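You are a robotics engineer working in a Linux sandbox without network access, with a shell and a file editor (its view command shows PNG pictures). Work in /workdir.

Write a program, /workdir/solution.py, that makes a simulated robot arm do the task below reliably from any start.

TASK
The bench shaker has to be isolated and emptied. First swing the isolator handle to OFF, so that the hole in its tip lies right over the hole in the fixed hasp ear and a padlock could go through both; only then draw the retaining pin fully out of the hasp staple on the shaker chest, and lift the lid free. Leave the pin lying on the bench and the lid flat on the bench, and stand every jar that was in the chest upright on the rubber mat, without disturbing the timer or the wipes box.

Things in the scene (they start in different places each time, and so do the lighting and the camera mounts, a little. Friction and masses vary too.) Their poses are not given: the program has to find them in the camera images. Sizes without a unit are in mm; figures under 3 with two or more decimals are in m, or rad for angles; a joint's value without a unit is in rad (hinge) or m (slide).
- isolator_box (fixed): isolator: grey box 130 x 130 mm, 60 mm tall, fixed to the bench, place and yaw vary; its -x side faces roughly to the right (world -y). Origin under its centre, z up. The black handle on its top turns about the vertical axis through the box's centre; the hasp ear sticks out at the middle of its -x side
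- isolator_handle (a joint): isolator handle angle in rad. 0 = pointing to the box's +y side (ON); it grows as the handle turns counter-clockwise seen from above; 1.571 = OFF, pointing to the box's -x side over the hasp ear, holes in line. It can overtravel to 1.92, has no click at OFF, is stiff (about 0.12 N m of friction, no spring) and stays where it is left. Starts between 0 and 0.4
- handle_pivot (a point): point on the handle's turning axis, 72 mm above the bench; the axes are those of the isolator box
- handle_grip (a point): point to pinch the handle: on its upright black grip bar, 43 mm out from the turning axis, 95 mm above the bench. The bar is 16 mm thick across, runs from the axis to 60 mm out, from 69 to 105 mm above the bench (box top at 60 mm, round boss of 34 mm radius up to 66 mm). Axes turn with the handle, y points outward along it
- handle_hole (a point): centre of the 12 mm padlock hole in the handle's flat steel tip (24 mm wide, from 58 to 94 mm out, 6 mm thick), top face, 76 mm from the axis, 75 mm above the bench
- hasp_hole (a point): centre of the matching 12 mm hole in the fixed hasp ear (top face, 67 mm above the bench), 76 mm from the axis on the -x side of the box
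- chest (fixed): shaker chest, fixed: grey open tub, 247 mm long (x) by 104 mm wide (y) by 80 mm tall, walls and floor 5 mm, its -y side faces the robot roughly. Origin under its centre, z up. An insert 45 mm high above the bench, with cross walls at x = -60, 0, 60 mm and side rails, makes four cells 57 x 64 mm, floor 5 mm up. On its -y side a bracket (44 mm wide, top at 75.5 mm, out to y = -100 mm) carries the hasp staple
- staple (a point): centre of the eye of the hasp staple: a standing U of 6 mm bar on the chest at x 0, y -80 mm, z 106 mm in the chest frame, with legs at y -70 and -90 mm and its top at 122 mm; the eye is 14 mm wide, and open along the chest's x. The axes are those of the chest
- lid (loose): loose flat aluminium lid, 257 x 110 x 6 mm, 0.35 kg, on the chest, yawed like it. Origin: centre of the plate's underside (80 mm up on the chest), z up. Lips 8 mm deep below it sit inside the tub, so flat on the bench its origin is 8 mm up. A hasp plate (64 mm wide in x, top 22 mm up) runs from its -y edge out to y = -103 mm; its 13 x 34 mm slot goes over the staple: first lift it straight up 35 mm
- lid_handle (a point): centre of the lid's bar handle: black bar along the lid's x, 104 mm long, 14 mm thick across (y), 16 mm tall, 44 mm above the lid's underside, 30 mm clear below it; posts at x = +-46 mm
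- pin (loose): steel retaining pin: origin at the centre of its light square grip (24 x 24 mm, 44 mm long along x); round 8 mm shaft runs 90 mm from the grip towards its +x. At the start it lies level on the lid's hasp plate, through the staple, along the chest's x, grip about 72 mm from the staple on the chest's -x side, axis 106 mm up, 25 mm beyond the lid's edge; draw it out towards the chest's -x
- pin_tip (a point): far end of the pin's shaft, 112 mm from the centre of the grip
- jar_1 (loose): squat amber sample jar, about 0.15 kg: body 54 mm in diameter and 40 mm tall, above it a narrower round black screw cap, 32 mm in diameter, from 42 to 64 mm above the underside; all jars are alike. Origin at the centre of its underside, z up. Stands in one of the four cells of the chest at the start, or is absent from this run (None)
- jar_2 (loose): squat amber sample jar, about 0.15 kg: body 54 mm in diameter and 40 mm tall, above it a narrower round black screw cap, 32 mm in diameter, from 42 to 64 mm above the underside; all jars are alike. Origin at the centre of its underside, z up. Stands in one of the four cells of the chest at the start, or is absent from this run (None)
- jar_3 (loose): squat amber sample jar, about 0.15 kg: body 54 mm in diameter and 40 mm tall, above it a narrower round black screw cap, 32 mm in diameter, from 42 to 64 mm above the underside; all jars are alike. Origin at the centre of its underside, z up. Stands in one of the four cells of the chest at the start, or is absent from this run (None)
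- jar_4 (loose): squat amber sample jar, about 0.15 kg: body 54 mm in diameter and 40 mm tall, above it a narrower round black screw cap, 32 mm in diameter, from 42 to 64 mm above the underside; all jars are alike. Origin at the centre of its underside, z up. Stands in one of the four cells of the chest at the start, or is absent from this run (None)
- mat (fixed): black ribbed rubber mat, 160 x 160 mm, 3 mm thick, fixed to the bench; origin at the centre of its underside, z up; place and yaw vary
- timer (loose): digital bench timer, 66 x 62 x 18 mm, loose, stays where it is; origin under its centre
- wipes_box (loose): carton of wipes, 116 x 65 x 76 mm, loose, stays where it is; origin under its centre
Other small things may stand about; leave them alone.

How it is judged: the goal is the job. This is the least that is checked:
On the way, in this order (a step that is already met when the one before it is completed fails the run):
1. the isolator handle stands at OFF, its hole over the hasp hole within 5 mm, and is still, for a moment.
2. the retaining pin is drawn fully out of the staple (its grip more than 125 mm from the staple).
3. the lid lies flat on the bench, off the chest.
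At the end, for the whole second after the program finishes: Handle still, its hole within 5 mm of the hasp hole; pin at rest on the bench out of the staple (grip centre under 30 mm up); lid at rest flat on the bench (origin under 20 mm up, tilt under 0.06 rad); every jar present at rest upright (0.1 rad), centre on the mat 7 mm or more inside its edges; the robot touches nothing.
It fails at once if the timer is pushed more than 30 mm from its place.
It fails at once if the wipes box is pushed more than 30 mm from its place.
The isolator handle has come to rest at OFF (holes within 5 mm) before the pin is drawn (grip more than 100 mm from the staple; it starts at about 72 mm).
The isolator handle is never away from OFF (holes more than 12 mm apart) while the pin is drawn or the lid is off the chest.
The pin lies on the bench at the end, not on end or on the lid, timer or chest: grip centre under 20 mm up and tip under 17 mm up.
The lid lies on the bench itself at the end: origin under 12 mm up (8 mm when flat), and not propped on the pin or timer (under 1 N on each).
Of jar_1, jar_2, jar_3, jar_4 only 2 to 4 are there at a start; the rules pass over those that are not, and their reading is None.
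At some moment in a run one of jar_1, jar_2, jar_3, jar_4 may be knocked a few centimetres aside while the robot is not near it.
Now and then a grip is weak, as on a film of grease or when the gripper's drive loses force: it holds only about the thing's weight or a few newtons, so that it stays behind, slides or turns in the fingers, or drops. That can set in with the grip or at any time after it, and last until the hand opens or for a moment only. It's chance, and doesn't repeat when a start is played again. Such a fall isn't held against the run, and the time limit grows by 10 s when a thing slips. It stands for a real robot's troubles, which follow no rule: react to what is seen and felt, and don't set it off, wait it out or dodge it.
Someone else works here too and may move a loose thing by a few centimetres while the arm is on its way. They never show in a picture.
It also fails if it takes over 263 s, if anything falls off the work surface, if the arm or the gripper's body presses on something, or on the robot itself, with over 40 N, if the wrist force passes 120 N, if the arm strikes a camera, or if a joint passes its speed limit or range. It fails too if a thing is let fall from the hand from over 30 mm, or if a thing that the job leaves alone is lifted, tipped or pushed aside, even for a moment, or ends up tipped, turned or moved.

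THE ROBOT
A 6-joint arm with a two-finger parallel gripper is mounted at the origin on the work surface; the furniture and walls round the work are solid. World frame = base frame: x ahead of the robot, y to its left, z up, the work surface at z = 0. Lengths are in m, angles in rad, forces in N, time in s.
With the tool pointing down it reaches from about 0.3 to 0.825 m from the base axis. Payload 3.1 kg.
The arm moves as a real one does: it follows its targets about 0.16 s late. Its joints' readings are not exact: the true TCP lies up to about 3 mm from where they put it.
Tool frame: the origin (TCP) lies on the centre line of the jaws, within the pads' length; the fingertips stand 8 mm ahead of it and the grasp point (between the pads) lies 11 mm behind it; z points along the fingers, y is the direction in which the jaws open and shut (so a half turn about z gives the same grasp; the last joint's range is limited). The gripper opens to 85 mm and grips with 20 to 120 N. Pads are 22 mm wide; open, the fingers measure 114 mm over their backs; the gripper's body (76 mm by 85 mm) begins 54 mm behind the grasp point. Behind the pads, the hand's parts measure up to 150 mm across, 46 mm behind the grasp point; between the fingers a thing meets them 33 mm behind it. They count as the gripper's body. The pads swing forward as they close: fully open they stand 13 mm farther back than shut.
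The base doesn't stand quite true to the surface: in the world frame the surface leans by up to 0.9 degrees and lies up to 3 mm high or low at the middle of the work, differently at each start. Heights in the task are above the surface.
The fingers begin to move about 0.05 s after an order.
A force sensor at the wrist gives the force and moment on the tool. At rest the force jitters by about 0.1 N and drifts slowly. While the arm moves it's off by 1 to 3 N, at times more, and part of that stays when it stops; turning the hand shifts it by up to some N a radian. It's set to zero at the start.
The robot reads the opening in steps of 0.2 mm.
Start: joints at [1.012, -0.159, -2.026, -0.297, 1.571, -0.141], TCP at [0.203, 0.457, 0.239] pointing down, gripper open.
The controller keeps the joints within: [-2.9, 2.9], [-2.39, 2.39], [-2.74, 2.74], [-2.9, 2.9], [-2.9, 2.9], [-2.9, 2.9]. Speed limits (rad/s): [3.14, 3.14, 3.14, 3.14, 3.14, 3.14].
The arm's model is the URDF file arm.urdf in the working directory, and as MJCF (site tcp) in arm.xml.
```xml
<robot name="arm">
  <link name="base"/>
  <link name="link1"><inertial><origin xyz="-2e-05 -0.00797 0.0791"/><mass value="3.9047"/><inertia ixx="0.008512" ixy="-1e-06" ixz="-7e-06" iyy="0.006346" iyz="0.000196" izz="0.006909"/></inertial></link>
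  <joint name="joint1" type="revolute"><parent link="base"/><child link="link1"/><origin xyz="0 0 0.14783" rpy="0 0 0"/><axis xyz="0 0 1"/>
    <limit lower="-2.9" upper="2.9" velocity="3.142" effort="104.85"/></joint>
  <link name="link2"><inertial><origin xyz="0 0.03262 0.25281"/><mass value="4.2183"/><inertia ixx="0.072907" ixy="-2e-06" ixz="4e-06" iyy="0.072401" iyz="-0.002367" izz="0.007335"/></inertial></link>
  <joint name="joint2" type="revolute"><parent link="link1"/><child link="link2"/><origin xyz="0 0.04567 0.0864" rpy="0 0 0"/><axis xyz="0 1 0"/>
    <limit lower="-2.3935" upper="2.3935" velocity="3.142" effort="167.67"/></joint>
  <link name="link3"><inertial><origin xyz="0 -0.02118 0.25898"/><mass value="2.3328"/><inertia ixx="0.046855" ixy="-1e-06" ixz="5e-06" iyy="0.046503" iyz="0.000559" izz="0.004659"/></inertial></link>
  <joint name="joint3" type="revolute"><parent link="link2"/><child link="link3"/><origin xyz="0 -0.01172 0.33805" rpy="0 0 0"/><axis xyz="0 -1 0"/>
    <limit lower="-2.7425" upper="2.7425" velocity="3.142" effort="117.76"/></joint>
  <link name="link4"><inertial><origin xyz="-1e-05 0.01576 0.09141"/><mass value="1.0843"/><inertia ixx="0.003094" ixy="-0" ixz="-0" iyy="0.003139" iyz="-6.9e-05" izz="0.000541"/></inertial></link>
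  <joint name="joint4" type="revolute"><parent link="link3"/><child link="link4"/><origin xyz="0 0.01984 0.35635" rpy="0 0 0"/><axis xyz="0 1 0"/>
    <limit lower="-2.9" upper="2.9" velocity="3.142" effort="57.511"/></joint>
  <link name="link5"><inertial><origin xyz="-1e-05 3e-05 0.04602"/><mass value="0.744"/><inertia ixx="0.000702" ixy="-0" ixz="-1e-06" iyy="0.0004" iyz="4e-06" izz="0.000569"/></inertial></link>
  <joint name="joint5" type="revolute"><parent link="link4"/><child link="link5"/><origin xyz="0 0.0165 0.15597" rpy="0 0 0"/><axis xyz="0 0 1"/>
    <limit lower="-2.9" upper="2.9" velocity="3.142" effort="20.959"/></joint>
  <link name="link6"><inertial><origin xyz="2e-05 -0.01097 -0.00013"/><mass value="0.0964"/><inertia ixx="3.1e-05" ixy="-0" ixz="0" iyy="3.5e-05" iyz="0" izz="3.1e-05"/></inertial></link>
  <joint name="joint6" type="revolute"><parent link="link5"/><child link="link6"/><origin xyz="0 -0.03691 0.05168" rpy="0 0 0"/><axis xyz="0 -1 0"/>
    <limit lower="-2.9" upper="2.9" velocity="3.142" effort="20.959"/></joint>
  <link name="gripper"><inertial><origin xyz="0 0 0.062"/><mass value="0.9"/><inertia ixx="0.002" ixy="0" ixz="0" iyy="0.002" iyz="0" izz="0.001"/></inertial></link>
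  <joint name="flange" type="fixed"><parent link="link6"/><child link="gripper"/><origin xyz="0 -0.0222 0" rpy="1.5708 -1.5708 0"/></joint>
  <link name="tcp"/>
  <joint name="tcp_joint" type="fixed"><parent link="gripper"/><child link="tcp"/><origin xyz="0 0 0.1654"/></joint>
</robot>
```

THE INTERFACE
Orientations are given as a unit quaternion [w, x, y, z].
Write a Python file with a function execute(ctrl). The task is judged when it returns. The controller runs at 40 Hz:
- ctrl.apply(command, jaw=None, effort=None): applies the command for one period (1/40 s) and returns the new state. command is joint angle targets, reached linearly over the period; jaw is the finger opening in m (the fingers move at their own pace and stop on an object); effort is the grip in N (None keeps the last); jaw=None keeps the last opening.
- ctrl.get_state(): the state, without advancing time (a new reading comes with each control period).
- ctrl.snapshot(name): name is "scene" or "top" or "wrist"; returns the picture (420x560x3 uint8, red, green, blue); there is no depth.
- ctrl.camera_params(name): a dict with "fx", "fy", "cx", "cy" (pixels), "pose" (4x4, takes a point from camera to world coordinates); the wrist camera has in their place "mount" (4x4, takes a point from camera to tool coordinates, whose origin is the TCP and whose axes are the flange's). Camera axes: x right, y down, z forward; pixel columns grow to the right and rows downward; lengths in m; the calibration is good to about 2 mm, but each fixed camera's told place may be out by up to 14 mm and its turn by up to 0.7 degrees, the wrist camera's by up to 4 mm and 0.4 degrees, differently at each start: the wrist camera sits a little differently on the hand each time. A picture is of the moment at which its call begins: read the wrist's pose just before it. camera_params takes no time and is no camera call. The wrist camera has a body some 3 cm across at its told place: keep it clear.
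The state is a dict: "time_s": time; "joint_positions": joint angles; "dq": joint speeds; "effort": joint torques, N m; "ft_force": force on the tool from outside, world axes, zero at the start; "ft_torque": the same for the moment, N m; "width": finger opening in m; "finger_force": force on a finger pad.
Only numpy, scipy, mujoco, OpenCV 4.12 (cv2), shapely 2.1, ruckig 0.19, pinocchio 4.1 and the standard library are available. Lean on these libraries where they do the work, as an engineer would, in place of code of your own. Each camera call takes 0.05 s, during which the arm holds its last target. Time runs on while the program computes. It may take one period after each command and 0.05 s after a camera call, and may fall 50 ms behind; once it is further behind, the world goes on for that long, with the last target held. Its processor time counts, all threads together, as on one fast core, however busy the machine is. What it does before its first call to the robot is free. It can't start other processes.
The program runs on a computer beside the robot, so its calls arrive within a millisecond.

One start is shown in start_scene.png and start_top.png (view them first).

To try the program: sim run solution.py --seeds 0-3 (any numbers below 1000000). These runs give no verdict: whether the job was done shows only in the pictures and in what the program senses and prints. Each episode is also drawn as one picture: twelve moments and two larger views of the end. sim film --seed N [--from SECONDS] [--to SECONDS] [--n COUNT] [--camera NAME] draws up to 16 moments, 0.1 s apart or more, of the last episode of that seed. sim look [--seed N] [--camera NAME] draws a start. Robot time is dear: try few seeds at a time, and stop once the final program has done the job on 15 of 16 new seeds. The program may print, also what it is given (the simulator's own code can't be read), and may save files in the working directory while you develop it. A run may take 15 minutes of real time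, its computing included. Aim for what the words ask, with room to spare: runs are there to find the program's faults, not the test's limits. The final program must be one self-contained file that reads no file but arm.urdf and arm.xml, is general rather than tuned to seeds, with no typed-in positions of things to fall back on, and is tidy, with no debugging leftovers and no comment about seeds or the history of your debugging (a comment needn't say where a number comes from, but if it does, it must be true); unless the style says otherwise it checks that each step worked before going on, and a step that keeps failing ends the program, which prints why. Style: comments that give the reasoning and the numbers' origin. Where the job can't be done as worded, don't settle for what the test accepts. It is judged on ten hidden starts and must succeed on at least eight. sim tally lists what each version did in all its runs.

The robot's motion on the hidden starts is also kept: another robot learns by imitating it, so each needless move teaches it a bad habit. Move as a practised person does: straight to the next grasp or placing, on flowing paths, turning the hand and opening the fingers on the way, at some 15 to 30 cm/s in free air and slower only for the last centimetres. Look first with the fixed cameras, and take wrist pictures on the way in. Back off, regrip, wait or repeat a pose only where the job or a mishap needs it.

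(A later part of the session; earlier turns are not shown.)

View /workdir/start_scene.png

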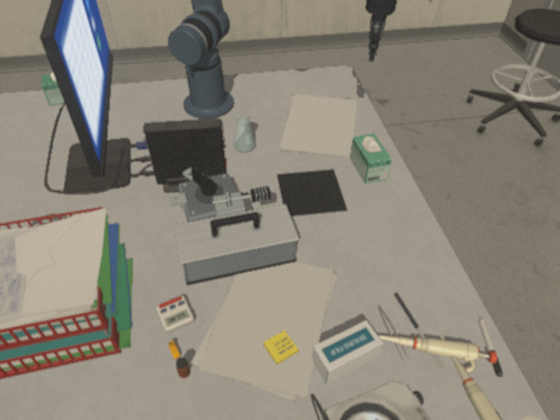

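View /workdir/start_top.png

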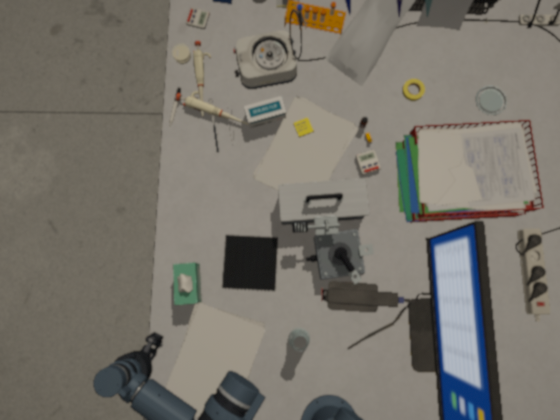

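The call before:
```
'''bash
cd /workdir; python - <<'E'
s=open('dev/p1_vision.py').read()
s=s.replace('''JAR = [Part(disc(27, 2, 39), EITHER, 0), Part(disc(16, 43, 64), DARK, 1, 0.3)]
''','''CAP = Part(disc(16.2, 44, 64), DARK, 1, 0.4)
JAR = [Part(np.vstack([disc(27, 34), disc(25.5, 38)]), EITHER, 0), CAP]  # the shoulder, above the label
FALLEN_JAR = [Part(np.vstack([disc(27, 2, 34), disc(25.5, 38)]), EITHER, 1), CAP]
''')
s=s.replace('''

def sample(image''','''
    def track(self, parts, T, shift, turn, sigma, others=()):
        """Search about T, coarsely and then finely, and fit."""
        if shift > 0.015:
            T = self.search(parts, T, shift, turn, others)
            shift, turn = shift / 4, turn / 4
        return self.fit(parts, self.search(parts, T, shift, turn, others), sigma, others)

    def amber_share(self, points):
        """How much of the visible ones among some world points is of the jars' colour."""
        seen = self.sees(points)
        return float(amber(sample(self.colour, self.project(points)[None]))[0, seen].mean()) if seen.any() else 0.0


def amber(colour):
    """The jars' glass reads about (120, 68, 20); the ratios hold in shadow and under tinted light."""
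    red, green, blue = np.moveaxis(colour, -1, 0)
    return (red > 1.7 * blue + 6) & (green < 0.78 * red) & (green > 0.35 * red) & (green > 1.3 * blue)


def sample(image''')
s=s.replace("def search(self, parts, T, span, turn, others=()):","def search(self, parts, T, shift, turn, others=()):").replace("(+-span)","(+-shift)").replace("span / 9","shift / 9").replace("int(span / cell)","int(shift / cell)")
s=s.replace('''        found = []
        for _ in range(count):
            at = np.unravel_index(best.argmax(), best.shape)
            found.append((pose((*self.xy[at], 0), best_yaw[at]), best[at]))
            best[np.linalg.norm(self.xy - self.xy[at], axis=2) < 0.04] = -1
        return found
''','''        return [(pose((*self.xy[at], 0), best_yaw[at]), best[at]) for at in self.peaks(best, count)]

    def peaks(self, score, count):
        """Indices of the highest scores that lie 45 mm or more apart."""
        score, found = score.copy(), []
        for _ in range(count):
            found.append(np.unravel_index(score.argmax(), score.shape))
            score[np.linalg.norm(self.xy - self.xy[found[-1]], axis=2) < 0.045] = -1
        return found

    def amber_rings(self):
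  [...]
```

View /tmp/a.png

View /tmp/p.png

```text
seed 1: ran (20.71 s, 0.98 s of it while the program computed)
  peaks (forces smoothed over 0.04 s; joint_speed as a share of its limit): {'wrist_N': 59.66, 'joint_speed': 0.94}
  printed:
    Stopped: the pin is lost
    data/run_1799226924.pkl t 19.4083
seed 1 drawn, picture: /workdir/pics/film_13_1.png
1 run
1 0 None [-1.33 -2.15 -1.92] yaw -0.18 tilt [-0. -0.] 0.94
0 0 MAT [451.19 221.36  -0.  ] yaw -6.53 tilt [0. 0.] 0.9
0 0 LID [618.1   43.36  80.  ] yaw -83.65 tilt [ 0. -0.] 0.62
2 1.4 MAT [459.47 200.75  -1.81] yaw -7.33 tilt [ 0.14 -0.  ] 0.91
3 2.3 BOX [488.06 -68.85  -1.44] yaw 83.25 tilt [0.13 0.08] 0.67
3 2.3 BOX [487.99 -68.88  -1.43] yaw 83.24 tilt [0.24 0.17] 0.74
3 2.3 HANDLE [488.03 -69.13  -1.36] yaw 89.71 tilt [0.25 0.15] 0.6
4 3.1 BOX [488.42 -68.4   -1.19] yaw 83.05 tilt [0.5  0.14] 0.79
4 3.1 HANDLE [488.16 -68.48  -1.1 ] yaw 89.20 tilt [0.5  0.14] 0.76
6 7.3 BOX [488.41 -68.38  -1.04] yaw 82.99 tilt [0.68 0.1 ] 0.72
6 7.3 HANDLE [488.94 -69.11  -0.75] yaw 172.57 tilt [0.44 0.53] 0.65
7 8.7 LID [628.36  20.24  77.24] yaw -85.29 tilt [0.32 0.35] 0.7
7 8.7 PIN [543.33  85.99 103.82] yaw -85.30 tilt [0.06 0.23] 0.77
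9 12.8 PIN [554.26 151.61  22.74] yaw 171.92 tilt [ 3.59 -1.75] 0.18
9 12.8 PIN [555.44 153.55  28.98] yaw 171.20 tilt [ 5.55 -3.68] 0.2
9 12.8 PIN [553.59 150.7   19.39] yaw -5.25 tilt [ 2.99 -0.3 ] 0.18
9 12.8 PIN [556.8  154.16  31.65] yaw -4.69 tilt [3.03 1.09] 0.19
9 12.8 PIN [605.02  16.63  15.86] yaw 167.72 tilt [0.15 0.16] 0.14
9 12.8 PIN [605.33  17.74  17.73] yaw 168.13 tilt [-0.51  0.5 ] 0.13
9 12.8 PIN [605.31  10.74   9.63] yaw -4.33 tilt [-1.46  0.3 ] 0.15
9 12.8 PIN [605.44   9.96   8.63] yaw -3.63 tilt [-2.31  0.48] 0.15
9 12.8 PIN [633.   173.83  86.76] yaw 70.74 tilt [-9.75  4.17] 0.67
9 12.8 PIN [633.39 173.76  87.04] yaw 72.32 tilt [-13.57   5.37] 0.66
9 12.8 PIN [631.59 174.02  85.54] yaw -113.31 tilt [ 1.3 -0.1] 0.68
9 12.8 PIN [631.6  174.31  86.42] yaw -113.28 tilt [ 1.37 -0.2 ] 0.67
9 12.8 PIN [611.76  33.63  55.62] yaw 161.05 tilt [2.46 0.16] 0.16
9 12.8 PIN [612.03  26.44  46.06] yaw 162.05 tilt [1.16 0.87] 0.18
9 12.8 PIN [611.49  32.9   53.14] yaw -21.05 tilt [ 2.23 -0.93] 0.13
9 12.8 PIN [611.47  30.82  50.29] yaw -20.82 tilt [ 2.82 -1.22] 0.12
9 12.8 PIN [633.09 173.94  87.25] yaw 71.41 tilt [-11.18   4.66] 0.66
9 12.8 PIN [633.41 173.78  87.09] yaw 72.74 tilt [-14.15   5.46] 0.66
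9 12.8 PIN [631.53 174.56  87.06] yaw -113.38 tilt [ 1.34 -0.32] 0.67
9 12.8 PIN [631.58 174.32  86.43] yaw -113.30 tilt [ 1.4  -0.21] 0.67
9 12.8 PIN [613.68  49.72  97.99] yaw 178.60 tilt [7.39 0.18] 0.14
9 12.8 PIN [612.94  48.91  88.11] yaw 179.00 tilt [10.59 -0.1 ] 0.18
9 12.8 PIN [613.68  50.57 101.06] yaw -1.61 tilt [ 7.52 -0.02] 0.11
9 12.8 PIN [613.13  47.41  94.3 ] yaw 0.02 tilt [10.78  0.17] 0.12
10 14.2 PIN [633.23 174.44  87.65] yaw -108.40 tilt [-3.31  1.27] 0.73
11 14.4 PIN [633.61 174.39  87.83] yaw -108.56 tilt [-8.77  3.27] 0.82
12 15.1 PIN [633.72 174.15  87.3 ] yaw -108.53 tilt [-11.58   4.41] 0.82
14 18.9 PIN [553.18 146.2   12.18] yaw 140.02 tilt [-1.43 -0.55] 0.13
14 18.9 PIN [553.51 146.45  12.5 ] yaw 140.32 tilt [-2.23 -1.38] 0.13
14 18.9 PIN [556.16 151.4   11.69] yaw -19.30 tilt [ 0.8 -0.2] 0.12
14 18.9 PIN [556.08 151.63  11.62] yaw -19.43 tilt [ 1.   -0.22] 0.12
14 18.9 PIN [618.32  61.79  14.5 ] yaw 95.61 tilt [ 0.11 -3.61] 0.23
14 18.9 PIN [619.58  64.9   19.11] yaw 95.06 tilt [ 0.25 -5.64] 0.24
14 18.9 PIN [618.49  60.12  12.02] yaw -82.29 tilt [-0.69 -2.69] 0.27
14 18.9 PIN [622.16  64.7   19.46] yaw -83.84 tilt [-2.62 -3.87] 0.27
14 18.9 PIN [680.72  35.68  67.81] yaw 3.80 tilt [1.98 0.26] 0.24
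14 18.9 PIN [680.71  37.25  71.66] yaw 3.66 tilt [2.93 0.37] 0.27
14 18.9 PIN [680.81  33.89  64.39] yaw 177.70 tilt [-1.54 -0.13] 0.25
14 18.9 PIN [681.27  36.55  68.49] yaw 177.75 tilt [-2.56 -0.64] 0.25
14 18.9 PIN [618.22  91.89  57.68] yaw 103.35 tilt [-1.62 -2.65] 0.17
14 18.9 PIN [618.38  92.93  58.84] yaw 102.43 tilt [-4.35 -5.36] 0.17
14 18.9 PIN [625.98  93.28  60.19] yaw -81.59 tilt [-4.02 -1.16] 0.19
14 18.9 PIN [626.32  94.87  62.98] yaw -81.10 tilt [-6.21 -1.95] 0.21
14 18.9 PIN [680.34  83.93  97.25] yaw 3.80 tilt [-3.37 -0.6 ] 0.22
14 18.9 PIN [680.57  82.38  95.21] yaw 4.54 tilt [-4.71 -1.19] 0.22
14 18.9 PIN [679.38  94.86 101.19] yaw -175.90 tilt [-2.2  -0.01] 0.23
14 18.9 PIN [679.41  94.28 100.29] yaw -175.58 tilt [-2.49  0.14] 0.23
14 18.9 PIN [688.62   9.79 102.56] yaw 158.52 tilt [ 0.22 -0.54] 0.18
14 18.9 PIN [689.53  12.28 104.78] yaw 158.98 tilt [ 0.87 -0.52] 0.18
14 18.9 PIN [688.49  10.88 104.17] yaw -23.89 tilt [-0.9  -0.32] 0.13
14 18.9 PIN [688.57   9.35 104.88] yaw -24.45 tilt [-2.58  0.37] 0.11
```

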